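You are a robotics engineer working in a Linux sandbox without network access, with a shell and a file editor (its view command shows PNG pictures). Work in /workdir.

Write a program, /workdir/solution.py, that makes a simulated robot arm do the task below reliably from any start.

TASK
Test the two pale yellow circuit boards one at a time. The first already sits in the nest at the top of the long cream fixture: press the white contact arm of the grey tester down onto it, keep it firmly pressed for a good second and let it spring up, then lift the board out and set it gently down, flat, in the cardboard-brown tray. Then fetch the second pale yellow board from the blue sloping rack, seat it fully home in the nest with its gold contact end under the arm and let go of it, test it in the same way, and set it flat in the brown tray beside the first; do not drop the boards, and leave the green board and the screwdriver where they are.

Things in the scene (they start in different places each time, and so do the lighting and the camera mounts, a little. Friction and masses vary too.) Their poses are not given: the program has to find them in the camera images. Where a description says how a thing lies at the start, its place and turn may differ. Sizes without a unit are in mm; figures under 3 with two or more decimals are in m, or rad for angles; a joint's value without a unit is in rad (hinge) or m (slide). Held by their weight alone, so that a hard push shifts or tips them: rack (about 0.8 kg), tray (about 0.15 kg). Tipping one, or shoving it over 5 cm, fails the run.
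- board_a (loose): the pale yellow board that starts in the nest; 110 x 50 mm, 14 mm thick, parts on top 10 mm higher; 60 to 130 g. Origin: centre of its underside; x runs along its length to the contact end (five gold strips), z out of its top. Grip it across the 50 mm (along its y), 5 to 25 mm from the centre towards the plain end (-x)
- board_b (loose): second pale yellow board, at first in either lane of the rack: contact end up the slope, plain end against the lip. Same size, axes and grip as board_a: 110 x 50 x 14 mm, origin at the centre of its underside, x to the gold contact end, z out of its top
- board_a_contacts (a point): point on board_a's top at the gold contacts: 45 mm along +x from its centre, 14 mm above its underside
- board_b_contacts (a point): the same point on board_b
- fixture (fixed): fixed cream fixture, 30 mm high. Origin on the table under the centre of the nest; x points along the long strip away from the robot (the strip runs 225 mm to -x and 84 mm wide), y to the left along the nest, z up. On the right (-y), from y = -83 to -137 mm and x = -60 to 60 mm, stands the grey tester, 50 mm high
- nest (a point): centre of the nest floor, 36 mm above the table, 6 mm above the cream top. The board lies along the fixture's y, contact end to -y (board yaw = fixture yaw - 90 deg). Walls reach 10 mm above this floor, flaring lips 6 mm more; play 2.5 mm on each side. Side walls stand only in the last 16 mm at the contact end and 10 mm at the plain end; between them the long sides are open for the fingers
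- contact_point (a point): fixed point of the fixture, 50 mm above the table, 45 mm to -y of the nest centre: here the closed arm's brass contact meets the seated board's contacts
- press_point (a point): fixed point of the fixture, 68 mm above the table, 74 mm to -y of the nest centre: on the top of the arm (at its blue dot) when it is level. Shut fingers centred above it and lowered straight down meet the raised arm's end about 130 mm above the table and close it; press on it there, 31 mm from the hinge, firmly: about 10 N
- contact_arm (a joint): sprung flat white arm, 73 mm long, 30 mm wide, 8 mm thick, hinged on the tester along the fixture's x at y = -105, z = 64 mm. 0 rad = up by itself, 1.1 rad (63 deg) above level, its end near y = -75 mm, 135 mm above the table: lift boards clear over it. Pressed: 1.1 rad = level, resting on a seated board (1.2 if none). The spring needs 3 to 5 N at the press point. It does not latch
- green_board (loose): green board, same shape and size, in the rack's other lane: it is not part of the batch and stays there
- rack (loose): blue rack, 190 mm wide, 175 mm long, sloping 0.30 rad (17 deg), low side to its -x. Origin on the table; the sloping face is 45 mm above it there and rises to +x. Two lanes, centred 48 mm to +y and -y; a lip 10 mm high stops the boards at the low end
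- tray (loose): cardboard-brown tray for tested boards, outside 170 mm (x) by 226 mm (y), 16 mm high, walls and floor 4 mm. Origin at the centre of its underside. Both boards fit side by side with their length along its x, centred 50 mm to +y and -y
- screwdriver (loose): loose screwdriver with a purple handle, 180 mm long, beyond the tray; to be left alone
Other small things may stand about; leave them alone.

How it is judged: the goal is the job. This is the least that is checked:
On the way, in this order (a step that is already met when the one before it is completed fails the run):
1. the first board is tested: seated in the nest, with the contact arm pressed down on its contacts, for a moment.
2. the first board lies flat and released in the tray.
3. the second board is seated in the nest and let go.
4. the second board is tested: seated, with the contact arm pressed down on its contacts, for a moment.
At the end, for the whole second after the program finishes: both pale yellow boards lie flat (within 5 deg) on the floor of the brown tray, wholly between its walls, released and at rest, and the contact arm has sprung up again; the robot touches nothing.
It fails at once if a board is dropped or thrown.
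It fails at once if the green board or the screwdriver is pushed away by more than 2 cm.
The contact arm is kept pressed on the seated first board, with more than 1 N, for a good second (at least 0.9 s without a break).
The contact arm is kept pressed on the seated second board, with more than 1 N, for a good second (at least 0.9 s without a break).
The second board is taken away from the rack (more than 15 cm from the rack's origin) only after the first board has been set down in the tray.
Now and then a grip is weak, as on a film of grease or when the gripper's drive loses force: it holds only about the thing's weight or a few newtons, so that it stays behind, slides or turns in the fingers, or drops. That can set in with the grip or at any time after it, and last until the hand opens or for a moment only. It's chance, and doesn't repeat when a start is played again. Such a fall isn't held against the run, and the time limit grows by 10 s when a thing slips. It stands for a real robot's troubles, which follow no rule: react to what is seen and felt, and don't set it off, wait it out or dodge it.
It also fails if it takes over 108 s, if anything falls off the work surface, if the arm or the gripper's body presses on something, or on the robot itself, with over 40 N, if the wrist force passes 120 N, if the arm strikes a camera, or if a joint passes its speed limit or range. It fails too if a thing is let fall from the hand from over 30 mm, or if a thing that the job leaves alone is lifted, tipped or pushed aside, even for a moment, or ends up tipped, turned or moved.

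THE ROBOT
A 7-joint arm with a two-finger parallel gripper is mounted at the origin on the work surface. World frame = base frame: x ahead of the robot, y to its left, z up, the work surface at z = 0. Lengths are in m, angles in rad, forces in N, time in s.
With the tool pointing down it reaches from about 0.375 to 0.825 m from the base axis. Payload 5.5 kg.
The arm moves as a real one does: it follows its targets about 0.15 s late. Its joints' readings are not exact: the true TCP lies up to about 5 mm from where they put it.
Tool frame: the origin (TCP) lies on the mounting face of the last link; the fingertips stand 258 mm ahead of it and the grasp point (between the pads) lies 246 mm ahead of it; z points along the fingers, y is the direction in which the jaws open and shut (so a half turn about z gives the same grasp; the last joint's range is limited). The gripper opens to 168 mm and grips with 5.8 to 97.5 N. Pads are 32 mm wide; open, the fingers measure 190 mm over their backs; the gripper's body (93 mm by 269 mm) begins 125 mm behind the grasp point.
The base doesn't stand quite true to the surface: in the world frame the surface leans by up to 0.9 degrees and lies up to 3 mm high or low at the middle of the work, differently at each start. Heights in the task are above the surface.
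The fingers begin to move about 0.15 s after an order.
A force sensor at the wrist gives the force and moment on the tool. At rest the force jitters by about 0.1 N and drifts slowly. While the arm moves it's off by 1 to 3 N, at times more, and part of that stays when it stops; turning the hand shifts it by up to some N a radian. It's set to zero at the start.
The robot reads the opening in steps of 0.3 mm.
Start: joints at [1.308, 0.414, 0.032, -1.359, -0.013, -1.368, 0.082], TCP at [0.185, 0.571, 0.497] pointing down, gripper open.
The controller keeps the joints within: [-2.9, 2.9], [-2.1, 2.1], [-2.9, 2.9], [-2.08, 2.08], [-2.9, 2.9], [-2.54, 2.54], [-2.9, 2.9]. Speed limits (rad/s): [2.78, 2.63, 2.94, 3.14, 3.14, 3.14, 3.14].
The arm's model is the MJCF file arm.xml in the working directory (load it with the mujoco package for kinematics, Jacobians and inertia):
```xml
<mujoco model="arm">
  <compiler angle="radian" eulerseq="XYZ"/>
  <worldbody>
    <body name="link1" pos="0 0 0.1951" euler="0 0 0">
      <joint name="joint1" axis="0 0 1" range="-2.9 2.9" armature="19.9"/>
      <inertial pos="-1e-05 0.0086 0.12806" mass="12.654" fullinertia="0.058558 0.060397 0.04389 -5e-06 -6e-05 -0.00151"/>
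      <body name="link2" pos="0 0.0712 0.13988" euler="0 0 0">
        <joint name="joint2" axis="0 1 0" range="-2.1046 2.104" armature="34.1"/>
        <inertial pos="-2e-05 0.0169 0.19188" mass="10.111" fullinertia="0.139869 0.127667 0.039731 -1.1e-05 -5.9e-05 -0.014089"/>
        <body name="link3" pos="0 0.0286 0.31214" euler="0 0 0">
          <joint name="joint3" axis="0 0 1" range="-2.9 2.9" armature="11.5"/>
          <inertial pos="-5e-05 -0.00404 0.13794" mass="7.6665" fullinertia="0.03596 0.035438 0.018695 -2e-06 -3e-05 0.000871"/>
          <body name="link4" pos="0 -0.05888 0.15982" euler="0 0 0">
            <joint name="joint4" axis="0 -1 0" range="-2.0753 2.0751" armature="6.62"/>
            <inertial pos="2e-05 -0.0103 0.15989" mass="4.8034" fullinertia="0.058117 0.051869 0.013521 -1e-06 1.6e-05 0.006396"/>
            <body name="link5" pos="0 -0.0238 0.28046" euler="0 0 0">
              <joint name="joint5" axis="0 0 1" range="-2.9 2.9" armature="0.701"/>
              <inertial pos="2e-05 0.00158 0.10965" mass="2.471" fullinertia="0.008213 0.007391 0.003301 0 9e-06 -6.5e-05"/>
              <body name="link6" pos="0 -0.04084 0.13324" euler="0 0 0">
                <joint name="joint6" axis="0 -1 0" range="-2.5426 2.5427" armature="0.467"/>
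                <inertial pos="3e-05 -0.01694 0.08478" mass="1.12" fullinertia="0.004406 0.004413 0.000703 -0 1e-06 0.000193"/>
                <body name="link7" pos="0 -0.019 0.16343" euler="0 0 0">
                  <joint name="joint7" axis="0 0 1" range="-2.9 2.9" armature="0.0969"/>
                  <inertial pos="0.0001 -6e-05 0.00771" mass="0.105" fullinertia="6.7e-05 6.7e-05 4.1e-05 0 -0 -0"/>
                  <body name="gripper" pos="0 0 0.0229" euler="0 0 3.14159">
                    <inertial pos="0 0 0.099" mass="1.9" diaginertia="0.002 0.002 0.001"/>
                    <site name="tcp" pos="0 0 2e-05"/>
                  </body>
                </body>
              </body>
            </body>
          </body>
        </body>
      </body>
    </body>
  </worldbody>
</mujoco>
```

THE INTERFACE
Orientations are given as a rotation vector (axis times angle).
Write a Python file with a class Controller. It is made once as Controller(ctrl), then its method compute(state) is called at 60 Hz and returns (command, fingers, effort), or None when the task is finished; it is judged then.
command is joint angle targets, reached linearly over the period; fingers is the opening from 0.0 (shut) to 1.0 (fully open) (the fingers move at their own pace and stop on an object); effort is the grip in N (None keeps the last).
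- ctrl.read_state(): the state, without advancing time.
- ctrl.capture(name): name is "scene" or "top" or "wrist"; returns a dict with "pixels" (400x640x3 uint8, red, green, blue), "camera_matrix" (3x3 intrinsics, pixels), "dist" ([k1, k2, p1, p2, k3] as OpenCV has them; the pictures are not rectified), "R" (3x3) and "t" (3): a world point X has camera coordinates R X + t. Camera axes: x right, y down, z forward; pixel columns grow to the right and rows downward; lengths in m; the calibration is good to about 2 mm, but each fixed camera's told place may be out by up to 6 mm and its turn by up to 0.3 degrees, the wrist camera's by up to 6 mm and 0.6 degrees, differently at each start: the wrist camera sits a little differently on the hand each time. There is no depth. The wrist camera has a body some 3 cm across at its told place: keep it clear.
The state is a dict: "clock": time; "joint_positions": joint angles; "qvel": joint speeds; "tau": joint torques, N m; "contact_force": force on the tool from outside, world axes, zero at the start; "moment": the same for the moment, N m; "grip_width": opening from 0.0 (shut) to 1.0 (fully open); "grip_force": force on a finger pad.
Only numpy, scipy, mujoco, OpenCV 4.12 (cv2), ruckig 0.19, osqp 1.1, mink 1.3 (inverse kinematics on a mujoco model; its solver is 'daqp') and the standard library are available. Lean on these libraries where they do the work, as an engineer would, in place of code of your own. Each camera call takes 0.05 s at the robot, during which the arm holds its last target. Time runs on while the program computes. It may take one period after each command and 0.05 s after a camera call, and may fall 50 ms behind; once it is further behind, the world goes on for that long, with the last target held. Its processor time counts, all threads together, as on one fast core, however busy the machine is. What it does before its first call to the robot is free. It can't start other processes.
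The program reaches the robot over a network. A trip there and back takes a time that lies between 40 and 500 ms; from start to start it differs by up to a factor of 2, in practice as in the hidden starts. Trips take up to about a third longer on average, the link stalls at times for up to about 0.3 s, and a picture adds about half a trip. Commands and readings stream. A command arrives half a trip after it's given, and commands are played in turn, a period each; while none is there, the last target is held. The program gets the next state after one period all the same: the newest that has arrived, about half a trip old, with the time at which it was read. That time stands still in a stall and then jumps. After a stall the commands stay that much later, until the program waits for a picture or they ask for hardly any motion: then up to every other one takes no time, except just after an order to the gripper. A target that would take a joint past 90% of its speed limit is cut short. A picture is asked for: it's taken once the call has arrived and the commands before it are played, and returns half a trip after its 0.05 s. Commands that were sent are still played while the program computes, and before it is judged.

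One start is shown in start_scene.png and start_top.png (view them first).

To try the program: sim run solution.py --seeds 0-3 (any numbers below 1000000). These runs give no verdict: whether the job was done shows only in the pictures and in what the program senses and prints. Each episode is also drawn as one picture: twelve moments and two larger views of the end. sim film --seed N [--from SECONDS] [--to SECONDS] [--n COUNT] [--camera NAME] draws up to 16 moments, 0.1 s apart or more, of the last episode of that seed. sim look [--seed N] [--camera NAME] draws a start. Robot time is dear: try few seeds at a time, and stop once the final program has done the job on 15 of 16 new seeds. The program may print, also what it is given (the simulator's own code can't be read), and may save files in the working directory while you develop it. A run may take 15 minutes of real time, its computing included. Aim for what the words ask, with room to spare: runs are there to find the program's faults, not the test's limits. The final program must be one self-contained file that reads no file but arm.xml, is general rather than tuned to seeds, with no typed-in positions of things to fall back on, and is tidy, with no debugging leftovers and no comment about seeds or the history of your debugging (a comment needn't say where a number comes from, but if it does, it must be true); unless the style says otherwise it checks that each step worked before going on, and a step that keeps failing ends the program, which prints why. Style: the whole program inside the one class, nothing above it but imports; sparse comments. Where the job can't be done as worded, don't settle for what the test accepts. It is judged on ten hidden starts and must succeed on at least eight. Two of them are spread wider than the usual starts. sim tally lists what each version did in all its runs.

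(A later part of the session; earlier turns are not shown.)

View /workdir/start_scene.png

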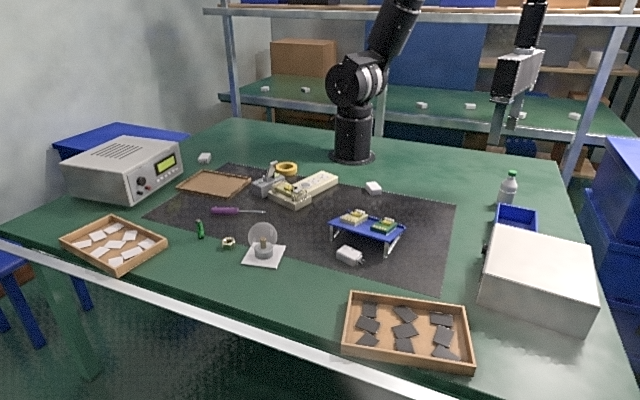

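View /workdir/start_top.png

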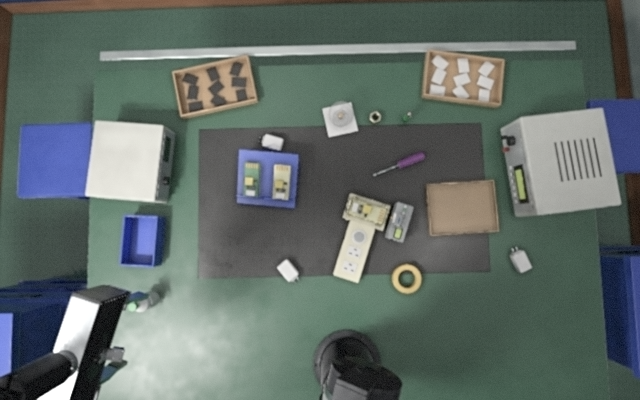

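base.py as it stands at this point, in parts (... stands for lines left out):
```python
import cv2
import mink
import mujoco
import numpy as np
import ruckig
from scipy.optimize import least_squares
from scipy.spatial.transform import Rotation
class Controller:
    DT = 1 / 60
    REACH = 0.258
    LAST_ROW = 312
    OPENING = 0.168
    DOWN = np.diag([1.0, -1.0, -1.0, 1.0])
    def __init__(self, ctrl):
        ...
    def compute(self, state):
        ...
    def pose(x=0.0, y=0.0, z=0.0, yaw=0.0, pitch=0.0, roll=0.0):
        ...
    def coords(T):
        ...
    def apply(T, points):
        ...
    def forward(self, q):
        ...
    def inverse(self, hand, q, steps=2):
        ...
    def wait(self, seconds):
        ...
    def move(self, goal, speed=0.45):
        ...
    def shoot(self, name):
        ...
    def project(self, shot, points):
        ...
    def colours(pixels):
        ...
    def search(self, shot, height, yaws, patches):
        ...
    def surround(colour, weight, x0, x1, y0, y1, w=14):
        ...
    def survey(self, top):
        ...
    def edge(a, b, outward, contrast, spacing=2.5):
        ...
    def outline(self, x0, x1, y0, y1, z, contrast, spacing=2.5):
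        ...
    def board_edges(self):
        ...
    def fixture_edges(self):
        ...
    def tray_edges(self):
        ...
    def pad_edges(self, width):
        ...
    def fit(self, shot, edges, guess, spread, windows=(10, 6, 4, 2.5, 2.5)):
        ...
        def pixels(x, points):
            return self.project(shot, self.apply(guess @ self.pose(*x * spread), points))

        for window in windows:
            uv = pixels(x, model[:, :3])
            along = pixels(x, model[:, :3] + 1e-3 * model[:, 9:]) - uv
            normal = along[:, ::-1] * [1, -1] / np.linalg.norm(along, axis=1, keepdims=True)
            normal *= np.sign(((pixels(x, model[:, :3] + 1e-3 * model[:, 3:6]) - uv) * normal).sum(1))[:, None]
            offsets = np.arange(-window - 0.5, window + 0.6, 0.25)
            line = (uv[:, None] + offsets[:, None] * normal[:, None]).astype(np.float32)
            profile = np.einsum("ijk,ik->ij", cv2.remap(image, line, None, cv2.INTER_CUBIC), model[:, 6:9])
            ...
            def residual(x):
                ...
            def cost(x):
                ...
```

```bash
cd /workdir; cat > solution.py <<'E'
import itertools

import cv2
import mink
import mujoco
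import numpy as np
import ruckig
from numpy.linalg import inv, norm
from scipy.optimize import least_squares
from scipy.spatial.transform import Rotation


class Controller:
    """Tests two circuit boards in the fixture and lays them in the tray.

    The job is a generator that yields once per control period. Poses are 4x4 matrices in m; shapes are in mm.
    The hand frame lies between the fingertips: z towards the wrist, y along the jaws, x towards the camera.
    """

    DT = 1 / 60
    FINGER_LENGTH = 0.258
    OPENING = 0.168
    GRIP = 40.0
    LOOSE_GRIP = 7.0
    PRESS = 11.0
    PRESS_TIME = 1.5
    STIFFNESS = 25e3
    TRAVEL = 0.16
    MAX_LEAN = 0.33
    TRIES = 5

    def __init__(self, ctrl):
        cv2.setNumThreads(1)
        self.ctrl = ctrl
        model = mujoco.MjModel.from_xml_path("arm.xml")
        self.config = mink.Configuration(model)
        self.tool_task = mink.FrameTask("tcp", "site", 1.0, 0.5)
        self.elbow_task = mink.PostureTask(model, np.array([0, 0, 5e-3, 0, 0, 0, 0]))
        self.elbow_task.set_target(np.zeros(7))
        self.limits = [mink.ConfigurationLimit(model, min_distance_from_limits=0.02)]
        self.hand_to_tcp = self.pose(z=self.FINGER_LENGTH, roll=np.pi)
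        self.board_model = self.board_edges()
        self.board_paint = self.board_colours()
        self.correction = np.eye(4)
        self.finished = []

        self.state = ctrl.read_state()
        self.q = np.array(self.state["joint_positions"])
        self.hand = self.forward(self.q)
        self.width, self.effort = self.OPENING, self.GRIP
        self.force = np.zeros(3)
        self.stale = 0
        self.script = self.job()

    def compute(self, state):
        self.stale = self.stale + 1 if state["clock"] == self.state["clock"] else 0
        self.state = state
        self.force = (self.force + state["contact_force"]) / 2
        try:
            next(self.script)
        except StopIteration:
            return None
        except RuntimeError as error:
            print(f"Stopped: {error}")
            return None
        return self.q.copy(), self.width / self.OPENING, self.effort

    # The job

    def job(self):
        rack_board = self.survey()
        yield from self.measure_tray()
        yield from self.measure_fixture()
        for name in ("first", "second"):
            board = self.nest
            if name == "second":
                board = yield from self.find(rack_board)
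                board = yield from self.deliver(board, self.nest, self.is_seated)
            yield from self.test()
            board = yield from self.deliver(board, self.free_slots(self.finished)[0], self.is_stowed)
            self.finished.append(board)
            print(f"The {name} board is tested and lies in the tray")
        yield from self.travel(self.raised(self.hand))
        yield from self.settle()

    def measure_tray(self):
        """The tray's plain floor also shows up the pads, which tell where the camera really sits."""
        self.width = 0.115
        for _ in range(3):
            yield from self.travel(self.level(self.tray @ self.pose(-0.02, 0, 0.08)))
            yield from self.settle()
            shot = self.shoot("wrist")
            pads, pads_found = self.fit(dict(shot, view=self.mount), self.pad_edges(self.opening()), np.eye(4),
                                        (0.005, 0.005, 0.005, 0.01, 0.001, 0.001), 18)
            correction = self.mount @ pads @ inv(self.mount)
            tray, tray_found = self.fit(dict(shot, view=correction @ shot["view"]), self.tray_edges(), self.tray,
                                        (0.01, 0.01, 0.006, 0.05, 0.008, 0.008), 28)
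            if min(pads_found, tray_found) > 0.55:
                self.correction, self.tray = correction, tray
                return
            self.width -= 0.015
        raise RuntimeError("the wrist camera cannot make out the tray and the finger pads")

    def measure_fixture(self):
        self.width = self.OPENING
        for height in (0.085, 0.11, 0.14):
            yield from self.travel(self.level(self.fixture @ self.pose(0, 0.045, height, -np.pi / 2)))
            yield from self.settle()
            shot = self.shoot("wrist")
            fixture, found = self.fit(shot, self.fixture_edges(), self.fixture, (0.01, 0.01, 0.006, 0.05, 0.015, 0.015), 28)
            self.nest = fixture @ self.pose(0, 0, 0.036, -np.pi / 2)
            board = self.spot(shot, self.nest)
            if found > 0.6 and board is not None and self.is_seated(board):
                self.fixture = fixture
                return
        raise RuntimeError("the wrist camera cannot make out the fixture with the first board seated in it")

    def test(self):
        def above(y, z):
            # The slight lean loads the fingertips' edge that is further from the hinge.
            return self.fixture @ self.pose(0, y, z, -np.pi / 2, -0.025)

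        def on_arm_end(angle):
            y, z = self.arm_point(0.073, angle)[1:]
            return above(y - 0.004, z)

        self.width, self.effort = 0.0, self.GRIP
        for _ in range(3):
            yield from self.travel(self.pose(z=0.012) @ on_arm_end(1.15))
            yield from self.settle()
            unloaded = self.force[2]
            # The steep arm sticks to the pads, so follow its end round and slide to the dot once it is low.
            arc = [(on_arm_end(angle), 0.05) for angle in np.linspace(1.15, 0.3, 6)]
            passed = yield from self.move(*arc, (above(-0.073, 0.0705), 0.04), guard=15)
            if passed:
                yield from self.touch(0.007, 0.003)
                passed = yield from self.hold_pressed(unloaded)
            passed = passed and abs((inv(self.fixture) @ self.measured())[2, 3] - 0.068) < 0.003
            yield from self.move((self.raised(self.hand), 0.12), guard=60)
            yield from self.settle()
            if passed and self.arm_is_up():
                return
        raise RuntimeError("the contact arm would not close on the board and spring up again")

    def hold_pressed(self, unloaded):
        start = firm_since = adjusted = self.state["clock"]
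        self.command(self.pose(z=-0.0003) @ self.hand)
        while self.state["clock"] < start + 7:
            yield
            now, load = self.state["clock"], self.force[2] - unloaded
            if load < 0.7 * self.PRESS:
                firm_since = now
            if now - firm_since > self.PRESS_TIME:
                return True
            if now - adjusted > 0.45:
                adjusted = now
                self.command(self.pose(z=0.8 * (load - self.PRESS) / self.STIFFNESS) @ self.hand)
        return False

    def deliver(self, board, target, arrived):
        """Brings a board to the target, picking it up again wherever it ends up instead."""
        for attempt in range(self.TRIES):
            if (yield from self.pick(board, careful=attempt > 0)):
                board = yield from self.carry(target)
            board = yield from self.find(board)
            if arrived(board):
                return board
            print("The board is not in place yet")
        raise RuntimeError(f"a board was still not in place after {self.TRIES} tries")

    def pick(self, board, careful):
        grasp, self.width, cramped = self.choose_grasp(board)
        near = 0.04 if cramped else 0.022
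        yield from self.travel(grasp @ self.pose(z=0.045), (grasp @ self.pose(z=near), 0.08))
        yield from self.settle()
        reached = yield from self.move((grasp, 0.012 if careful else 0.03), guard=7)
        if not reached and (inv(board) @ self.hand)[2, 3] > 0.009:
            return False
        yield from self.settle()
        gap, self.width, self.effort = self.width, 0.0, self.GRIP
        firm = yield from self.wait(1.2, lambda: self.state["grip_force"] > 0.7 * self.GRIP)
        yield from self.wait(0.15)
        if firm and abs(self.opening() - 0.05) < 0.003:
            self.held = expected = inv(grasp) @ board
            yield from self.move((grasp @ self.pose(0.001, 0, 0.022), 0.05), guard=25)
            yield from self.settle()
            self.inspect_hold()
            slip = self.coords(inv(expected) @ self.held)
            if self.holding() and norm(slip[[0, 2]]) < 0.004 and abs(slip[4]) < 0.09 and self.state["grip_force"] > 0.7 * self.GRIP:
                return True
            print("The board slipped as it was lifted")
            if self.holding():
                yield from self.put_down(board)
        yield from self.release(gap)
        return False

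    def carry(self, target):
        """Takes the held board to the target and returns where it is likely to be afterwards."""
        clear = self.level(self.hand @ self.pose(-0.012))
        for height in (self.TRAVEL, self.TRAVEL + 0.07):
            over = self.raised(self.level(target @ self.pose(-0.024)), height)
            there = yield from self.move((self.raised(clear, height), 0.3), (over, 0.4), carrying=True)
            yield from self.settle()
            if there and self.holding():
                self.inspect_hold()
                if (yield from self.put_down(target)):
                    yield from self.release(0.07)
                    return target
            if not self.holding():
                print("The board slipped out of the fingers")
                return self.flat(self.last_held @ self.held)
            clear = self.level(self.hand)
        raise RuntimeError("something is in the way of the held board")

    def put_down(self, target):
        """Lowers the held board until it rests; returns whether the fingers may open."""
        grasp = self.feasible(target @ inv(self.held))
        droop = self.coords(inv(target) @ grasp @ self.held)[4]
        pivot = np.array([0, 0, 0.007])
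        low_end = self.pose(np.sign(droop) * 0.055)

        def hand_at(angle):
            board = target @ low_end @ self.pose(-0.012 * np.sin(droop), pitch=angle) @ inv(low_end)
            return self.pose(*self.apply(board @ inv(self.held), pivot) - self.apply(grasp, pivot)) @ grasp

        landing = hand_at(droop)
        legs = [(self.pose(z=0.022) @ landing, 0.08)]
        if self.hand[2, 3] > landing[2, 3] + 0.05:
            legs.insert(0, (self.pose(z=0.04) @ landing @ self.pose(-0.006), 0.25))
        if (yield from self.move(*legs, guard=12, carrying=True)):
            yield from self.settle()
            if self.holding() and (yield from self.move((self.pose(z=0.0035) @ landing, 0.014), guard=6, carrying=True)):
                yield from self.touch(0.009, 0.0035)
        if not self.holding():
            return True
        if self.hand[2, 3] > landing[2, 3] + 0.021:
            return False
        if abs(droop) > 0.05:
            # With a loose grip the board turns flat about the end that has landed.
            self.effort = self.LOOSE_GRIP
            rise = self.pose(z=self.hand[2, 3] - landing[2, 3] + 0.002)
            yield from self.move(*[(rise @ hand_at(a), 0.025) for a in np.linspace(droop, 0, 5)[1:]], guard=12)
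        yield from self.settle()
        return True

    def release(self, gap):
        self.width = gap
        if not (yield from self.wait(2.0, lambda: self.opening() > gap - 0.004)):
            raise RuntimeError("the fingers do not open")

    def inspect_hold(self):
        if self.holding():
            shot = dict(self.shoot("wrist"), view=self.correction @ self.mount)
            seen = self.spot(shot, self.held, in_hand=True)
            # Held, yet with its top out of sight: the long end hangs down.
            self.held = self.pose(-0.004, 0, -0.005, pitch=1.3) if seen is None else seen

    def find(self, expected):
        """Looks for a board close to where it is expected, then from higher up."""
        board = yield from self.look_at(expected)
        for x, y in ((-0.05, 0), (-0.17, 0), (0.07, 0)):
            if board is None:
                yield from self.travel(self.reachable_view(self.raised(self.level(expected) @ self.pose(x, y), 0.24)))
                yield from self.release(self.OPENING)
                yield from self.settle()
                board = self.spot(self.shoot("wrist"), expected)
        if board is None:
            raise RuntimeError("the board is nowhere to be seen face up")
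        offset = self.coords(inv(expected) @ board)
        if norm(offset[:3]) > 0.03 or abs(offset[3]) > 0.3 or self.hand[2, 3] > 0.2:
            closer = yield from self.look_at(board)
            board = board if closer is None else closer
        return board

    def look_at(self, board):
        view = self.level(board) @ self.pose(-0.035, 0, 0.05)
        while self.collisions(view, 0.1, self.obstacles(self.finished), margin=8):
            view = self.pose(z=0.01) @ view
        if self.hand[2, 3] < view[2, 3] - 0.02:
            yield from self.move((self.hand @ self.pose(z=0.028), 0.1))
        self.width = 0.1
        yield from self.travel(self.reachable_view(view))
        yield from self.settle()
        return self.spot(self.shoot("wrist"), board)

    # The scene's geometry

    def is_seated(self, board):
        return (np.abs(self.coords(inv(self.nest) @ board)) < (0.004, 0.004, 0.0035, 0.07, 0.045, 0.08)).all()

    def is_stowed(self, board):
        local = inv(self.tray) @ board
        corners = self.apply(local, np.array(list(itertools.product((-0.055, 0.055), (-0.025, 0.025), (0,)))))
        inside = (np.abs(corners[:, :2]) < (0.0815, 0.1095)).all() and local[2, 3] < 0.011 and local[2, 2] > np.cos(0.075)
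        return inside and bool(self.finished or self.free_slots([board]))

    def free_slots(self, boards):
        slots = [self.tray @ self.pose(0, y, 0.004) for y in (-0.045, 0.048)]
        taken = [(board, (-55, -25, -5), (55, 25, 24)) for board in boards]
        room = np.mgrid[-58:59:4, -48:49:4, 7:8].reshape(3, -1).T / 1000
        return [slot for slot in slots if not self.count_inside(self.apply(slot, room), taken, 0)]

    def obstacles(self, boards):
        """Boxes as pose, low corner and high corner."""
        boxes = [(self.fixture, *box) for box in (
            ((-225, -42, 0), (42, 42, 30)), ((-42, -68, 0), (42, 68, 30)), ((-60, -137, 0), (60, -83, 54)),
            ((-22, -115, 50), (22, -85, 100)), ((-15, -95, 90), (15, -63, 135)),
            ((-32, -62, 30), (32, -39, 52)), ((-32, 45, 30), (32, 62, 52)))]
        boxes += [(self.tray, (x - 2, -113, 0), (x + 2, 113, 16)) for x in (-83, 83)]
        boxes += [(self.tray, (-85, y - 2, 0), (85, y + 2, 16)) for y in (-111, 111)]
        boxes += [(self.slope, (-88, -95, -70), (88, 95, -12))]
        return boxes + [(board, (-55, -25, 0), (55, 25, 24)) for board in boards + [self.green_board]]

    def count_inside(self, points, boxes, margin):
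        count = 0
        for frame, low, high in boxes:
            local = self.apply(inv(frame), points) * 1000
            count += ((local > np.subtract(low, margin)) & (local < np.add(high, margin))).all(1).sum()
        return count

    def collisions(self, hand, gap, boxes, margin):
        finger = np.mgrid[-16:17:4, 0:13:4, 0:121:8].reshape(3, -1).T / 1000
        finger[:, 1] += gap / 2 + np.clip(finger[:, 2] - 0.04, 0, 0.04) / 4
        return self.count_inside(self.apply(hand, np.r_[finger, finger * (1, -1, 1)]), boxes, margin)

    def choose_grasp(self, board):
        """Hand pose, opening and whether room is short, for the most central grip that leaves the fingers clear."""
        pitch = self.coords(inv(board) @ self.feasible(board @ self.pose(-0.01, 0, 0.002)))[4]
        boxes, options = self.obstacles(self.finished), []
        for z, x, gap in itertools.product((0.002, 0.007), (-0.01, -0.02, 0, -0.03, 0.012, 0.025, -0.042, 0.04), (0.072, 0.06)):
            grasp = board @ self.pose(x, 0, z + 0.016 * abs(np.sin(pitch)), pitch=pitch)
            options.append((self.collisions(grasp, gap, boxes, 1), grasp, gap))
            if options[-1][0] == 0:
                break
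        hits, grasp, gap = min(options, key=lambda option: option[0])
        return grasp, gap, hits > 0

    @staticmethod
    def arm_point(along, angle):
        """A point on top of the contact arm, in the fixture's frame, with the arm at an angle above level."""
        c, s = np.cos(angle), np.sin(angle)
        return np.array([0, -0.105 + along * c - 0.004 * s, 0.064 + along * s + 0.004 * c])

    # Motion

    def travel(self, goal, *then):
        """Moves to the goal, over the top of everything unless it is close by."""
        legs = [(goal, 0.25), *then]
        offset = self.coords(inv(self.level(self.hand)) @ goal)
        if norm(offset[:2]) > 0.05 or abs(offset[3]) > 0.4:
            legs = [(self.raised(self.level(self.hand)), 0.3), (self.raised(self.level(goal)), 0.55)] + legs
        if not (yield from self.move(*legs)):
            raise RuntimeError("the hand ran into something")

    def move(self, *legs, guard=20.0, carrying=False):
        """Follows (pose, speed) legs; returns False if the force changes by more than the guard or the board is lost."""
        path, before = self.plan(legs), self.force
        index, rate = 0.0, 1.0
        while index < len(path) - 1 and rate > 0:
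            index = min(index + rate, len(path) - 1)
            turn, radius, *rest = (np.interp(index, np.arange(len(path)), column) for column in path.T)
            self.command(self.pose(radius * np.cos(turn), radius * np.sin(turn), *rest))
            yield
            if norm(self.force - before) > guard:
                self.command(self.measured())
                yield from self.wait(0.5)
                return False
            if carrying and self.holding():
                self.last_held = self.measured()
            elif carrying:
                rate -= self.DT / 0.4
        return rate == 1.0

    def plan(self, legs):
        """A path in cylindrical coordinates; each leg starts while the one before it brakes."""
        start = self.cylindrical(self.hand)
        steps, here, braking = np.zeros((1, 6)), start, 0
        for goal, speed in legs:
            request = ruckig.InputParameter(6)
            request.current_position = here
            request.target_position = here = self.cylindrical(goal)
            scale = np.array([1 / here[1], 1, 1, 3.2, 2.2, 2.2])
            request.max_velocity, request.max_acceleration, request.max_jerk = speed * scale, 0.9 * scale, 4.5 * scale
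            request.synchronization = ruckig.Synchronization.Phase
            leg = ruckig.Trajectory(6)
            ruckig.Ruckig(6).calculate(request, leg)
            times = np.minimum(np.arange(0, leg.duration + 2 * self.DT, self.DT), leg.duration)
            added = np.diff([leg.at_time(t)[0] for t in times], axis=0)
            ramp = int(min(2 * np.sqrt(speed / 4.5), leg.duration / 2, 0.3) / self.DT)
            overlap, braking = min(braking, ramp), ramp
            steps[len(steps) - overlap:] += added[:overlap]
            steps = np.r_[steps, added[overlap:]]
        return start + steps.cumsum(0)

    def touch(self, depth, speed):
        """Creeps down until something pushes back, then takes back the motion still under way."""
        before, floor = self.force[2], self.hand[2, 3] - depth
        while self.force[2] - before < 2.5 and self.hand[2, 3] > floor:
            if self.stale < 4:
                self.command(self.pose(z=-speed * self.DT) @ self.hand)
            yield
        self.command(self.pose(z=self.measured()[2, 3] - self.hand[2, 3]) @ self.hand)

    def settle(self):
        yield from self.wait(0.15)
        yield from self.wait(0.9, lambda: norm((self.measured() - self.hand)[:3, 3]) < 0.001
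                             and np.abs(self.state["qvel"]).max() < 0.015)

    def wait(self, seconds, done=lambda: False):
        yield
        end = self.state["clock"] + seconds
        while self.state["clock"] < end and not done():
            yield
        return done()

    def command(self, hand):
        step = self.inverse(hand, 2) - self.q
        self.hand, self.q = hand, self.q + step / max(1.0, np.abs(step).max() / (2.1 * self.DT))

    def feasible(self, hand):
        """The pose with as much of its lean about the jaws' axis as the arm can take."""
        *place, pitch, roll = self.coords(hand)
        for share in np.linspace(1, 0, 9):
            hand = self.pose(*place, share * np.clip(pitch, -self.MAX_LEAN, self.MAX_LEAN), roll)
            if self.in_reach(hand) and self.in_reach(hand @ self.pose(z=0.045)):
                break
        return hand

    def reachable_view(self, hand):
        """The pose, shifted towards the middle of the arm's reach if need be."""
        towards = 0.01 * np.sign(0.6 - norm(hand[:2, 3])) * hand[:2, 3] / norm(hand[:2, 3])
        for _ in range(20):
            if self.in_reach(hand):
                break
            hand = self.pose(*towards) @ hand
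        return hand

    def in_reach(self, hand):
        q = self.inverse(hand, 14)
        return 0.4 < abs(q[3]) < 2.045 and norm((self.forward(q) - hand)[:3]) < 0.002

    def inverse(self, hand, steps):
        self.config.update(self.q)
        self.tool_task.set_target(mink.SE3.from_matrix(hand @ self.hand_to_tcp))
        for _ in range(steps):
            step = mink.solve_ik(self.config, [self.tool_task, self.elbow_task], 1.0, "daqp", damping=1e-4, limits=self.limits)
            self.config.integrate_inplace(step / max(1.0, np.abs(step).max() / 0.5), 1.0)
        return self.config.q

    def forward(self, q):
        self.config.update(q)
        return self.config.get_transform_frame_to_world("tcp", "site").as_matrix() @ inv(self.hand_to_tcp)

    def measured(self):
        return self.forward(self.state["joint_positions"])

    def opening(self):
        return self.state["grip_width"] * self.OPENING

    def holding(self):
        return self.opening() > 0.012

    # Vision

    def shoot(self, camera):
        shot = dict(self.ctrl.capture(camera))
        shot["view"] = np.vstack([np.c_[shot["R"], shot["t"]], (0, 0, 0, 1)])
        if camera == "wrist":
            shot["view"] = self.correction @ shot["view"]
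        return shot

    def project(self, shot, points):
        local = self.apply(shot["view"], points)
        xy = local[..., :2] / np.maximum(local[..., 2:], 1e-3)
        r2 = np.minimum((xy ** 2).sum(-1, keepdims=True), 2.0)
        matrix, k = np.asarray(shot["camera_matrix"]), shot["dist"]
        return xy * (1 + r2 * (k[0] + r2 * (k[1] + r2 * k[4]))) * matrix.diagonal()[:2] + matrix[:2, 2]

    def survey(self):
        """Finds the fixture, the tray and the rack roughly from above; returns the second board's pose."""
        wrist, top = self.shoot("wrist"), self.shoot("top")
        self.mount = wrist["view"] @ self.hand
        # The gripper's dark body hides the bottom of the wrist picture.
        green = wrist["pixels"][250:, :, 1].astype(float)
        darkening = np.median(green[:-3] - green[3:], axis=1)
        self.last_row = 248 + np.argmax(darkening > 0.5 * darkening.max())

        def ring(colour, weight, x, y):
            sides = (-x - 14, -x, -y, y), (x, x + 14, -y, y), (-x, x, -y - 14, -y), (-x, x, y, y + 14)
            return [(colour, -weight / 4, *side) for side in sides]

        self.fixture = self.search(top, "fixture", 0.03, [
            ("pale", 0.4, -225, -45, -42, 42), ("pale", 0.3, -42, 42, -68, 68), ("cream", 0.4, -225, 42, -42, 42),
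            ("pale", -0.25, -225, -50, 44, 64), ("pale", -0.25, -225, -50, -64, -44),
            ("pale", -0.15, -245, -227, -42, 42), ("pale", -0.15, 46, 64, -68, 68)])
        self.tray = self.search(top, "tray", 0.012, [("brown", 1, -85, 85, -113, 113)] + ring("brown", 0.5, 85, 113))
        rack = self.search(top, "rack", 0.05, [
            ("blue", 0.25, 48, 82, -95, 95), ("blue", 0.15, -82, 82, -18, 18), ("blue", 0.1, -82, 82, 78, 95),
            ("blue", 0.1, -82, 82, -95, -78), ("cream", 0.4, -65, 38, 23, 73), ("cream", 0.4, -65, 38, -73, -23),
            ("cream", -0.5, -82, 82, -18, 18), ("blue", -0.25, -65, 38, 23, 73), ("blue", -0.25, -65, 38, -73, -23),
        ] + ring("blue", 0.4, 86, 97))
        self.slope = rack @ self.pose(z=0.045, pitch=-0.3)
        face = np.mgrid[-30:31:5, -15:16:5, 14:15].reshape(3, -1).T / 1000
        lanes = [self.slope @ self.pose(-0.015, y) for y in (-0.048, 0.048)]
        self.green_board, board = sorted(lanes, key=lambda lane: self.colour_at(top, self.apply(lane, face))[0])
        return board

    def search(self, shot, name, height, patches):
        """Pose on the table that best matches (colour, weight, x0, x1, y0, y1) patches, coarse and then fine."""
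        x, y, yaw = 0.55, 0.0, 0.0
        for step, span, turns in ((0.008, (0.45, 0.8), np.arange(-88, 89, 4)), (0.003, (0.27, 0.27), np.arange(-6, 6.1, 1.5))):
            xs, ys = np.arange(x - span[0], x + span[0], step), np.arange(y - span[1], y + span[1], step)
            grid = np.stack(np.meshgrid(xs, ys, [height], indexing="ij"), -1)[:, :, 0]
            plan = cv2.remap(shot["pixels"], self.project(shot, grid).astype(np.float32), None, cv2.INTER_LINEAR)
            h, s, v = cv2.split(cv2.cvtColor(plan.astype(np.float32) / 255, cv2.COLOR_RGB2HSV))
            masks = {"pale": (v > 0.55) & (s < 0.35) & ((s < 0.08) | ((h > 42) & (h < 80))),
                     "cream": (v > 0.5) & (s > 0.04) & (h > 42) & (h < 80),
                     "brown": (v > 0.3) & (s > 0.14) & (h > 18) & (h < 42),
                     "blue": (v > 0.25) & (s > 0.22) & (h > 205) & (h < 255)}
            n = int(np.abs([patch[2:] for patch in patches]).max() / 1000 / step + 0.05 / step)
            du, dv = np.mgrid[-n:n + 1, -n:n + 1] * step * 1000
            matches = []
            for angle in yaw + np.radians(turns):
                px, py = du * np.cos(angle) + dv * np.sin(angle), dv * np.cos(angle) - du * np.sin(angle)
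                kernels = {}
                for colour, weight, x0, x1, y0, y1 in patches:
                    inside = (px >= x0) & (px <= x1) & (py >= y0) & (py <= y1)
                    kernels[colour] = kernels.get(colour, 0) + weight * inside / inside.sum()
                score = sum(cv2.filter2D(np.float32(masks[colour]), -1, np.float32(kernel), borderType=cv2.BORDER_CONSTANT)
                            for colour, kernel in kernels.items())
                i, j = np.unravel_index(score.argmax(), score.shape)
                matches.append((score[i, j], xs[i], ys[j], angle))
            best, x, y, yaw = max(matches)
        if best < 0.45:
            raise RuntimeError(f"the {name} is not to be seen from above")
        return self.pose(x, y, 0, yaw)

    def colour_at(self, shot, points):
        uv = self.project(shot, points).astype(np.float32)[None]
        return np.median(cv2.remap(shot["pixels"], uv, None, cv2.INTER_LINEAR)[0], axis=0)

    def arm_is_up(self):
        dot = np.array([self.arm_point(along, 1.1) for along in (0.028, 0.031, 0.034)])
        red, _, blue = self.colour_at(self.shoot("wrist"), self.apply(self.fixture, dot))
        return blue > 1.2 * red

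    def spot(self, shot, expected, in_hand=False):
        """Pose of the pale board that is being worked on, or None if the picture does not show it."""
        bare = np.mgrid[22:35:4, -18:19:6, 14:15].reshape(3, -1).T / 1000
        spread = (0.01, 0.002, 0.01, 0.01, 0.15, 0.01) if in_hand else (0.01, 0.01, 0.01, 0.1, 0.1, 0.1)
        best, best_found = None, 0.62
        for guess in itertools.chain([expected], self.board_guesses(shot, in_hand)):
            board, found = self.fit(shot, self.board_model, guess, spread, 6)
            red, green, _ = self.colour_at(shot, self.apply(board, bare))
            if in_hand:
                ours = norm(board[:3, 3]) < 0.06
            else:
                ours = all(norm((board - other)[:3, 3]) > 0.012 for other in self.finished)
            if ours and red > 0.85 * green and found > best_found:
                best, best_found = board, found
            if best_found > 0.8:
                break
        return best

    def board_guesses(self, shot, in_hand):
        """Poses that put the board's yellow block on a yellow blob and best explain the colours round it."""
        h, s, v = cv2.split(cv2.cvtColor(shot["pixels"].astype(np.float32) / 255, cv2.COLOR_RGB2HSV))
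        yellow = cv2.morphologyEx(np.uint8((h > 45) & (h < 62) & (s > 0.3) & (v > 0.45)), cv2.MORPH_OPEN, np.ones((5, 5)))
        tints = self.tint(cv2.GaussianBlur(shot["pixels"].astype(np.float32), (0, 0), 2))
        if in_hand:
            angles = itertools.product([0], range(-60, 81, 4), [0])
        else:
            angles = itertools.product(range(0, 360, 4), range(-36, 37, 12), (-22, 0, 22))
        turns = Rotation.from_euler("ZYX", list(angles), degrees=True).as_matrix()
        block = np.array([-0.004, 0.006, 0.024])
        points, paint, weights = self.board_paint
        camera, matrix = inv(shot["view"]), np.asarray(shot["camera_matrix"])
        guesses = []
        for contour in cv2.findContours(yellow, cv2.RETR_EXTERNAL, cv2.CHAIN_APPROX_SIMPLE)[0]:
            centre, sides, _ = cv2.minAreaRect(contour)
            if not 14 < max(sides) < 75 or min(sides) < 0.35 * max(sides):
                continue
            ray = inv(matrix) @ (*centre, 1) * matrix[0, 0] * 0.024 / (max(sides) + 1)
            around = np.float32((points - block) @ turns.transpose(0, 2, 1))
            for depth in (0.9, 0.98, 1.06, 1.16, 1.3):
                anchor = self.apply(camera, ray * depth)
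                uv = self.project(shot, anchor + around).astype(np.float32)
                misfit = np.minimum(norm(cv2.remap(tints, uv, None, cv2.INTER_NEAREST) - paint, axis=2), 0.35)
                costs = np.where(uv[..., 1] < self.last_row, misfit, 0.2) @ weights
                for i in np.argsort(costs)[:2]:
                    guesses.append((costs[i], np.vstack([np.c_[turns[i], anchor - turns[i] @ block], (0, 0, 0, 1)])))
        guesses.sort(key=lambda guess: guess[0])
        fresh = [pose for _, pose in guesses if in_hand or all(norm((pose - other)[:2]) > 0.1 for other in self.finished)]
        yield from fresh[:14]

    @staticmethod
    def tint(rgb):
        """Colour features that shadows change little."""
        red, green, blue = np.moveaxis(rgb, -1, 0)
        grey = (red + green + blue) / 3 + 1
        return np.stack([(red - blue) / grey, 1.5 * (red - green) / grey, 0.25 * np.log(grey)], -1)

    def fit(self, shot, model, guess, spread, window):
        """Pose that lays a model's edges on those in the picture, and the share of the edges found there."""
        points, outward, contrast, along = np.hsplit(model, 4)
        image = cv2.GaussianBlur(shot["pixels"].astype(np.float32), (0, 0), 0.7)

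        def pixels(x, points):
            return self.project(shot, self.apply(guess @ self.pose(*x * spread), points))

        def misses(x):
            return ((pixels(x, points) - seen) * normal).sum(1)[found]

        def cost(x):
            miss, scale = misses(x), reach / 5
            return np.r_[np.sign(miss) * scale * np.sqrt(np.log1p((miss / scale) ** 2)), x]

        x = np.zeros(6)
        for reach in np.geomspace(window, 2.5, 3 + window // 6):
            uv = pixels(x, points)
            tangent = pixels(x, points + 1e-3 * along) - uv
            normal = tangent[:, ::-1] * (1, -1) / (norm(tangent, axis=1, keepdims=True) + 1e-9)
            normal *= np.sign(((pixels(x, points + 1e-3 * outward) - uv) * normal).sum(1, keepdims=True))
            offsets = np.arange(-reach - 0.5, reach + 0.6, 0.25)
            lines = (uv[:, None] + offsets[:, None] * normal[:, None]).astype(np.float32)
            profile = np.einsum("ijk,ik->ij", cv2.remap(image, lines, None, cv2.INTER_CUBIC), contrast)
            drop, offsets = profile[:, :-4] - profile[:, 4:], offsets[2:-2]
            peak = np.pad((drop[:, 1:-1] >= drop[:, :-2]) & (drop[:, 1:-1] > drop[:, 2:]), ((0, 0), (1, 1)))
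            merit = peak * (drop > 3) * drop * np.exp(-(offsets / reach) ** 2)
            visible = ((uv > 3) & (uv < (image.shape[1] - 3, self.last_row))).all(1)
            found = visible & (merit.max(1) > 0)
            if found.sum() < 12:
                return guess, 0.0
            seen = uv + offsets[merit.argmax(1), None] * normal
            x = least_squares(cost, x, method="lm", ftol=1e-3, max_nfev=60).x
        return guess @ self.pose(*x * spread), (np.abs(misses(x)) < 1.1).sum() / max(visible.sum(), 0.6 * len(model))

    # What things look like

    @staticmethod
    def edge(a, b, outward, contrast, spacing=2.5):
        """Samples along an edge: point, outward normal, colour inside less colour outside, direction."""
        run = np.subtract(b, a)
        points = np.linspace(a, b, max(3, int(norm(run) / spacing) + 1))[1:-1] / 1000
        return np.c_[points, np.tile(np.r_[outward, contrast / norm(contrast), run / norm(run)], (len(points), 1))]

    def outline(self, x0, x1, y0, y1, z, contrast, spacing=2.5):
        """A level rectangle's edges in the order -x, +x, -y, +y."""
        return [self.edge((x0, y0, z), (x0, y1, z), (-1, 0, 0), contrast, spacing),
                self.edge((x1, y0, z), (x1, y1, z), (1, 0, 0), contrast, spacing),
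                self.edge((x0, y0, z), (x1, y0, z), (0, -1, 0), contrast, spacing),
                self.edge((x0, y1, z), (x1, y1, z), (0, 1, 0), contrast, spacing)]

    def board_edges(self):
        pale, yellow, white, black, gold = (1, 1, -0.5), (1, 0.3, -1), (-0.45, -0.45, 1), (-1, -1, -1), (0.7, -0.5, -1)
        edges = self.outline(-54.6, 54.6, -24.7, 24.7, 13.5, pale, 7) + self.outline(-16, 8, -6, 18, 24, yellow)
        edges += self.outline(-50, -34, -14, 14, 22, white) + self.outline(-5.8, 2, -19.8, -8, 17, black)[::2]
        for y in range(-16, 17, 8):
            edges += self.outline(38, 52, y - 2.5, y + 2.5, 14.4, gold, 1.6)[:2]
            edges += self.outline(38, 52, y - 2.5, y + 2.5, 14.4, gold, 3.4)[2:]
        return np.vstack(edges)

    def board_colours(self):
        """Points on the board's top, their tints and their weights."""
        pale, dark = (222, 222, 192), (75, 75, 85)
        patches = [(2, pale, 20, 34, -20, 20, 14), (0.5, pale, -50, 50, 22, 22, 14), (0.5, pale, -50, 50, -22, -22, 14),
                   (2, (220, 195, 148), 41, 49, -16, 16, 14), (1, (225, 214, 132), -12, 4, -2, 14, 24),
                   (1.5, (222, 222, 224), -46, -38, -10, 10, 22), (0.7, dark, -2, -2, -16, -12, 17),
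                   (0.7, (80, 80, 112), -26, -22, -12, -8, 24), (0.4, dark, -24, -24, 9, 9, 20)]
        rows = []
        for weight, colour, x0, x1, y0, y1, z in patches:
            points = np.mgrid[x0:x1 + 1:4 if x1 - x0 < 14 else 14, y0:y1 + 1:4 if y1 - y0 < 24 else 8, z:z + 1].reshape(3, -1).T
            rows += [(*point / 1000, *colour, weight / len(points)) for point in points]
        rows = np.float32(rows)
        return rows[:, :3], self.tint(rows[:, 3:6]), rows[:, 6] / rows[:, 6].sum()

    def fixture_edges(self):
        cream, black = (1, 1, 1), (-1, -1, -1)
        edges = self.outline(-41.5, 41.5, -67.7, 67.7, 29, cream, 5)[1:2] + self.outline(-223, -45, -41.5, 41.5, 29, cream, 8)[2:]
        for side in (-1, 1):
            edges += [self.edge((-41.5, 44 * side, 29), (-41.5, 67 * side, 29), (-1, 0, 0), cream)]
            edges += self.outline(27 * side, 41 * side, -67.7, 67.7, 29, cream)[2:]
        for socket, (x, y) in itertools.product((-135, -185), ((8, 0), (-8, 11), (-8, -11))):
            edges += self.outline(socket + x - 1.8, socket + x + 1.8, y - 4.8, y + 4.8, 31.5, black)
        return np.vstack(edges)

    def tray_edges(self):
        return np.vstack(self.outline(-85, 85, -113, 113, 16, (1, -0.2, -0.4), 6))

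    def pad_edges(self, gap):
        rubber, steel, edges = (-1, 0.7, 0.2), (-1, -0.5, 0), []
        for side in (-1, 1):
            y = side * gap * 500
            edges += [self.edge((-14, y, 0), (14, y, 0), (0, -side, 0), rubber, 1.2),
                      self.edge((-15, y, 1), (-15, y, 18), (-1, 0, 0), rubber, 1.2),
                      self.edge((16, y + 3.5 * side, 0), (16, y + 10.5 * side, 0), (1, 0, 0), steel, 1)]
        return np.vstack(edges)

    # Poses

    @staticmethod
    def pose(x=0.0, y=0.0, z=0.0, yaw=0.0, pitch=0.0, roll=0.0):
        frame = np.eye(4)
        frame[:3, :3] = Rotation.from_euler("ZYX", (yaw, pitch, roll)).as_matrix()
        frame[:3, 3] = x, y, z
        return frame

    @staticmethod
    def coords(frame):
        return np.r_[frame[:3, 3], Rotation.from_matrix(frame[:3, :3]).as_euler("ZYX")]

    @staticmethod
    def apply(frame, points):
        return points @ frame[:3, :3].T + frame[:3, 3]

    def cylindrical(self, frame):
        """Turn, radius, height and angles, with the yaw wrapped as the last joint needs it."""
        x, y, z, yaw, pitch, roll = self.coords(frame)
        turn = np.arctan2(y, x)
        return np.round([turn, np.hypot(x, y), z, turn + (yaw - turn + np.pi) % (2 * np.pi) - np.pi, pitch, roll], 6)

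    def level(self, frame):
        return self.pose(*self.coords(frame)[:4])

    def flat(self, frame):
        return self.pose(z=self.nest[2, 3] - frame[2, 3]) @ self.level(frame)

    def raised(self, frame, height=TRAVEL):
        return self.pose(z=max(0.0, self.fixture[2, 3] + height - frame[2, 3])) @ frame
E
cat > dbg_tail.py <<'E'

import pickle, time
Base=Controller
np.set_printoptions(precision=1,suppress=True,linewidth=200)
U=np.array([1000]*3+[57.3]*3)
class Controller(Base):
    def __init__(s,c):
        s.d={'log':[],'shots':[],'spots':[]}; s.tag=''; s.name=f'd/r_{time.time():.3f}.pkl'; s.pk=0
        super().__init__(c); print(s.name)
    def say(s,*a): print(f"{s.state['clock']:.1f}",*a)
    def compute(s,st):
        r=super().compute(st)
        s.d['log'].append((s.tag,st,s.hand)); s.pk=max(s.pk,st['contact_force'][2])
        if r is None or (norm(st['contact_force'])>70 and 'k' not in s.d):
            s.d['k']={k:getattr(s,k,None) for k in('fixture','tray','nest','mount','correction','last_row','slope')}
            pickle.dump(s.d,open(s.name,'wb'))
        return r
    def shoot(s,c):
        sh=super().shoot(c); s.d['shots'].append((s.state['clock'],sh)); return sh
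    def fit(s,sh,m,g,sp,w):
        r=super().fit(sh,m,g,sp,w)
        if w>6: s.say('fit',s.coords(inv(g)@r[0])*U,round(r[1],2),'at',s.coords(r[0])*U,s.last_row)
        else: s.qs.append(round(float(r[1]),2))
        return r
    def spot(s,sh,e,in_hand=False):
        s.qs=[]; r=super().spot(sh,e,in_hand); s.d['spots'].append((sh,e,in_hand,r,list(s.finished)))
        s.say('hand' if in_hand else 'spot',None if r is None else s.coords(inv(e)@r)*U,s.qs, s.coords(r)*U if in_hand and r is not None else ''); return r
    def hold_pressed(s,u):
        s.tag='hold'; r=yield from super().hold_pressed(u); s.tag=''
        s.say('pressed',r,'load %.1f peak %.1f'%(s.force[2]-u,s.pk),(inv(s.fixture)@s.measured())[:3,3]*1000); s.pk=0; return r
    def put_down(s,t):
        s.tag='put'; s.pk=0; r=yield from super().put_down(t); s.tag=''
        s.say('put',r,s.coords(inv(t)@s.measured()@s.held)*U,'F %.1f peak %.1f'%(s.force[2],s.pk)); s.pk=0; return r
E
cat solution.py dbg_tail.py > dbg.py; sim run dbg.py --seeds 0-3
```

```text
seed 0: ran (80.05 s, 0.37 s of it while the program computed)
  peaks (forces smoothed over 0.04 s; joint_speed as a share of its limit): {'wrist_N': 21.12, 'joint_speed': 0.67}
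  printed:
    d/r_1799218606.266.pkl
    4.5 fit [-2.1 -1.4  2.3  0.2  0.   0. ] 1.0 at [-2.1 -1.4  2.3  0.2  0.   0. ] 323
    4.5 fit [-1.3 -0.5 -4.1 -0.2  0.2  0.6] 0.85 at [ 399.6 -363.3   -4.1   -8.2    0.2    0.6] 323
    8.2 fit [-3.8 -4.2  0.8  0.3 -0.4  0.1] 0.99 at [459.6 -68.4   0.8 -33.2  -0.4   0.1] 323
    8.2 spot [ 0.1 -0.4 -0.9  0.2 -0.1 -0.8] [0.99] 
    15.7 pressed True load 17.4 peak 17.5 [  0.1 -73.5  67.5]
    22.4 hand [ 0.2 -0.3 -0.5  0.1  0.1 -0.2] [0.96] [10.2 -0.3 -2.5  0.1  0.1 -0.2]
    26.1 hand [-0.4  0.3 -0.7 -0.4  0.8  0.1] [0.92] [ 9.8 -0.1 -3.2 -0.2  0.9 -0.1]
    30.7 put True [ 0.  -0.1  1.5 -0.  -0.  -0. ] F 10.5 peak 10.6
    33.2 spot [ 0.1  0.   1.6 -0.1 -0.3  0.7] [1.0] 
    The first board is tested and lies in the tray
    38.1 spot [ 1.  -5.3  7.4 -1.3  0.3 -0.4] [0.48, 0.8, 0.8] 
    42.6 hand [ 0.6 -0.3 -0.4  0.1  0.2  0.1] [0.84] [10.6 -0.3 -2.4  0.1  0.2  0.1]
    46.3 hand [ 0.1 -0.1  0.   0.3 -0.5  0.2] [0.85] [10.7 -0.3 -2.4  0.4 -0.3  0.3]
    51.1 put True [-0.1 -0.1 -0.6  0.   0.  -0. ] F 16.3 peak 16.1
    53.2 spot [ 0.   0.2  0.  -0.1  0.1 -0.3] [0.97] 
    60.7 pressed True load 17.3 peak 21.1 [  0.1 -73.4  67.5]
    67.3 hand [ 0.1 -0.4 -0.4  0.1 -0.2 -0.1] [0.94] [10.1 -0.4 -2.4  0.1 -0.2 -0.1]
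    71.0 hand [-1.   0.3 -3.7 -0.4  3.9  0.3] [0.92] [ 9.1 -0.1 -6.1 -0.3  3.7  0.1]
    75.3 put True [ 0.2  0.2  1.8  0.  -0.   0. ] F 10.0 peak 10.1
    77.2 spot [0.3 0.1 2.1 0.  0.1 0.2] [1.0] 
    The second board is tested and lies in the tray
seed 1: ran (80.53 s, 0.45 s of it while the program computed)
  peaks (forces smoothed over 0.04 s; joint_speed as a share of its limit): {'wrist_N': 20.14, 'joint_speed': 0.67}
  printed:
    d/r_1799218606.266.pkl
    4.6 fit [-1.3  3.8  1.6  0.1  0.   0. ] 0.98 at [-1.3  3.8  1.6  0.1  0.   0. ] 317
    4.6 fit [ 6.6 -4.3 -3.7 -2.5  0.6 -0. ] 0.85 at [ 570.6 -332.3   -3.7   -2.5    0.6   -0. ] 317
    8.2 fit [ 4.  -7.9 -0.5 -0.3  0.3 -0. ] 0.99 at [480.7 115.5  -0.5   5.2   0.3  -0. ] 317
    8.2 spot [-0.   0.  -0.8  0.2  0.3 -0.3] [0.97] 
    15.8 pressed True load 17.4 peak 17.2 [ -0.  -73.4  67.9]
    22.4 hand [-0.1 -0.2 -0.6  0.2 -0.5 -0.3] [0.96] [ 9.9 -0.2 -2.6  0.2 -0.5 -0.3]
    26.0 hand [ 0.   0.2  0.1 -0.2 -0.2  0.1] [0.98] [10.   0.  -2.5 -0.  -0.7 -0.2]
    30.4 put True [ 0.2  0.   1.7  0.  -0.  -0. ] F 10.8 peak 11.1
    32.6 spot [ 0.   0.1  1.4 -0.  -0.2  0.6] [1.0] 
    The first board is tested and lies in the tray
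    37.0 spot [ 0.6 -8.3  4.2 -2.9 -1.2 -1.3] [0.44, 0.79, 0.76, 0.71, 0.82] 
    41.8 hand [-0.5 -0.1 -1.1 -0.1  1.2  0.2] [0.91] [10.  -0.1 -3.9 -0.1 -5.7  0.2]
    45.3 hand [-0.2 -0.1  0.   0.3  0.5  0.1] [0.94] [ 9.8 -0.1 -3.9  0.2 -5.3  0.3]
    49.9 put True [ 0.2  0.1 -0.3 -0.  -0.  -0. ] F 17.4 peak 17.9
    52.3 spot [ 0.3 -0.1 -0.5 -0.   0.1 -0.9] [0.97] 
    59.9 pressed True load 18.4 peak 18.4 [ -0.  -73.4  67.9]
    66.5 hand [-0.1 -0.3 -0.   0.2 -0.8 -0.2] [0.97] [ 9.9 -0.3 -2.   0.2 -0.8 -0.2]
    69.9 hand [-0.8  0.3 -4.2 -0.3  3.3  0.1] [0.99] [ 9.2 -0.  -6.3 -0.1  2.5 -0.1]
    74.6 put True [ 0.3 -0.1  1.3 -0.  -0.  -0. ] F 12.2 peak 11.0
    76.8 spot [ 0.2 -0.3  1.6 -0.  -0.1 -0. ] [1.0] 
    The second board is tested and lies in the tray
seed 2: ran (85.61 s, 0.75 s of it while the program computed)
  peaks (forces smoothed over 0.04 s; joint_speed as a share of its limit): {'wrist_N': 21.23, 'joint_speed': 0.67}
  printed:
    d/r_1799218606.266.pkl
    4.7 fit [-2.9 -1.7 -0.5 -0.4  0.  -0. ] 0.99 at [-2.9 -1.7 -0.5 -0.4  0.  -0. ] 322
    4.7 fit [-3.4 -2.1 -9.   1.1 -0.   0.3] 0.84 at [ 413.6 -407.1   -9.     1.1   -0.     0.3] 322
    8.1 fit [-7.3  2.7 -1.1  0.2 -0.4  0.2] 1.0 at [604.3   9.3  -1.1  10.7  -0.4   0.2] 322
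    8.1 spot [ 0.   0.1 -1.  -0.1 -0.1  0.3] [1.0] 
    16.8 pressed True load 10.4 peak 10.7 [  0.6 -73.5  66.5]
    23.4 hand [ 0.3  0.2 -0.5  0.  -0.8  0.1] [0.96] [10.3  0.2 -2.5  0.  -0.8  0.1]
    27.0 hand [-0.8  0.2 -1.6 -0.2  1.5  0. ] [0.97] [ 9.5  0.3 -4.1 -0.2  0.7  0.1]
    31.7 put True [-0.1  0.   1.  -0.   0.   0. ] F 14.0 peak 13.9
    34.1 spot [ 0.2 -0.5  1.   0.  -0.4  0.4] [1.0] 
    The first board is tested and lies in the tray
    39.1 spot None [0.24, 0.49, 0.43, 0.48, 0.46, 0.42, 0.51, 0.22, 0.16, 0.14, 0.21] 
    42.1 spot [-5.5 -5.8  3.7 -2.1  1.6 -1.1] [0.57, 0.86] 
    43.8 spot [ 1.   1.   1.2  0.  -2.6 -0. ] [0.82] 
    48.3 hand [-0.2 -0.  -0.8 -0.1  0.7  0.2] [0.92] [10.1 -0.  -3.2 -0.1 -3.9  0.2]
    51.0 hand [0.1 0.1 0.5 0.1 0.1 0.2] [0.91] [10.2  0.1 -2.7  0.1 -3.8  0.4]
    55.9 put True [-0.   0.  -1.1 -0.   0.  -0. ] F 12.8 peak 13.1
    58.1 spot [ 0.3 -0.2 -0.6 -0.1 -0.2  0.1] [1.0] 
    66.2 pressed True load 13.5 peak 14.1 [  0.9 -73.2  66.4]
    72.7 hand [-0.2  0.1 -0.3  0.  -0.6 -0.1] [0.95] [ 9.8  0.1 -2.3  0.  -0.6 -0.1]
    75.8 hand [-0.8  0.2 -1.5 -0.2  1.6  0.1] [0.96] [ 9.1  0.3 -3.9 -0.2  1.  -0. ]
    80.1 put True [ 0.  -0.1  1.2 -0.   0.  -0. ] F 16.3 peak 16.7
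    82.4 spot [ 0.2 -0.7  1.8 -0.   0.   0.1] [1.0] 
    The second board is tested and lies in the tray
seed 3: ran (83.51 s, 0.95 s of it while the program computed)
  peaks (forces smoothed over 0.04 s; joint_speed as a share of its limit): {'wrist_N': 20.81, 'joint_speed': 0.67}
  printed:
    d/r_1799218606.266.pkl
    4.9 fit [ 1.3 -0.1  3.4 -0.   0.   0. ] 1.0 at [ 1.3 -0.1  3.4 -0.   0.   0. ] 309
    4.9 fit [-1.1  2.1 -9.8 -0.5 -0.4  0.3] 0.85 at [ 386.6 -403.1   -9.8    7.5   -0.4    0.3] 309
    8.8 fit [-4.4  5.2 -3.6  0.1 -1.1  0.3] 0.99 at [ 566.8 -100.5   -3.6  -21.5   -1.1    0.3] 309
    8.8 spot [ 0.1  0.1 -0.5 -0.1  0.1  0.4] [1.0] 
    16.6 pressed True load 15.9 peak 15.8 [  0.  -73.3  67.5]
    23.5 hand [ 0.6 -0.1 -0.3 -0.1 -0.5  0.2] [0.94] [10.6 -0.1 -2.3 -0.1 -0.5  0.2]
    27.2 hand [-0.4  0.3 -1.  -0.2  0.3  0.1] [0.93] [10.3  0.2 -3.3 -0.2 -0.3  0.3]
    31.6 put True [ 0.1 -0.1  1.3 -0.  -0.  -0. ] F 8.1 peak 8.3
    34.0 spot [ 0.1 -0.2  1.2  0.1 -0.1  0.4] [0.97] 
    The first board is tested and lies in the tray
    38.7 spot [-1.8  5.8  2.2 -0.1  0.7  0.9] [0.39, 0.75, 0.75, 0.75, 0.76, 0.3, 0.28, 0.75, 0.61, 0.57, 0.21, 0.33, 0.45, 0.44, 0.4] 
    44.0 hand [ 0.7  0.  -1.2  0.1 -2.1  0.1] [0.78, 0.78, 0.78, 0.78, 0.68, 0.64, 0.62, 0.66, 0.59, 0.4, 0.4, 0.5, 0.59, 0.35, 0.46] [10.7  0.  -3.2  0.1 -2.1  0.1]
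    48.1 hand [ 0.2 -0.   0.7  0.1  0.7  0.2] [0.91] [10.9 -0.  -2.5  0.2 -1.5  0.2]
    52.9 put True [-0.   0.3 -0.3 -0.   0.   0. ] F 12.9 peak 12.9
    54.9 spot [-0.   0.4 -0.3 -0.1  0.1  0.3] [1.0] 
    62.9 pressed True load 19.6 peak 20.5 [  0.  -73.3  67.4]
    69.7 hand [ 0.4 -0.   0.5  0.  -0.8  0. ] [0.96] [10.4 -0.  -1.5  0.  -0.8  0. ]
    73.5 hand [-0.4  0.2 -1.3 -0.1 -0.   0.1] [0.88] [10.   0.2 -2.9 -0.1 -0.8  0.1]
    77.7 put True [-0.1 -0.2  1.7 -0.   0.  -0. ] F 8.7 peak 8.9
    80.1 spot [-0.3 -0.3  1.2 -0.   0.2  0. ] [0.94] 
    The second board is tested and lies in the tray
seed 0 drawn, picture: /workdir/pics/film_12_0.png
seed 1 drawn, picture: /workdir/pics/film_12_1.png
seed 2 drawn, picture: /workdir/pics/film_12_2.png
seed 3 drawn, picture: /workdir/pics/film_12_3.png
4 run
```

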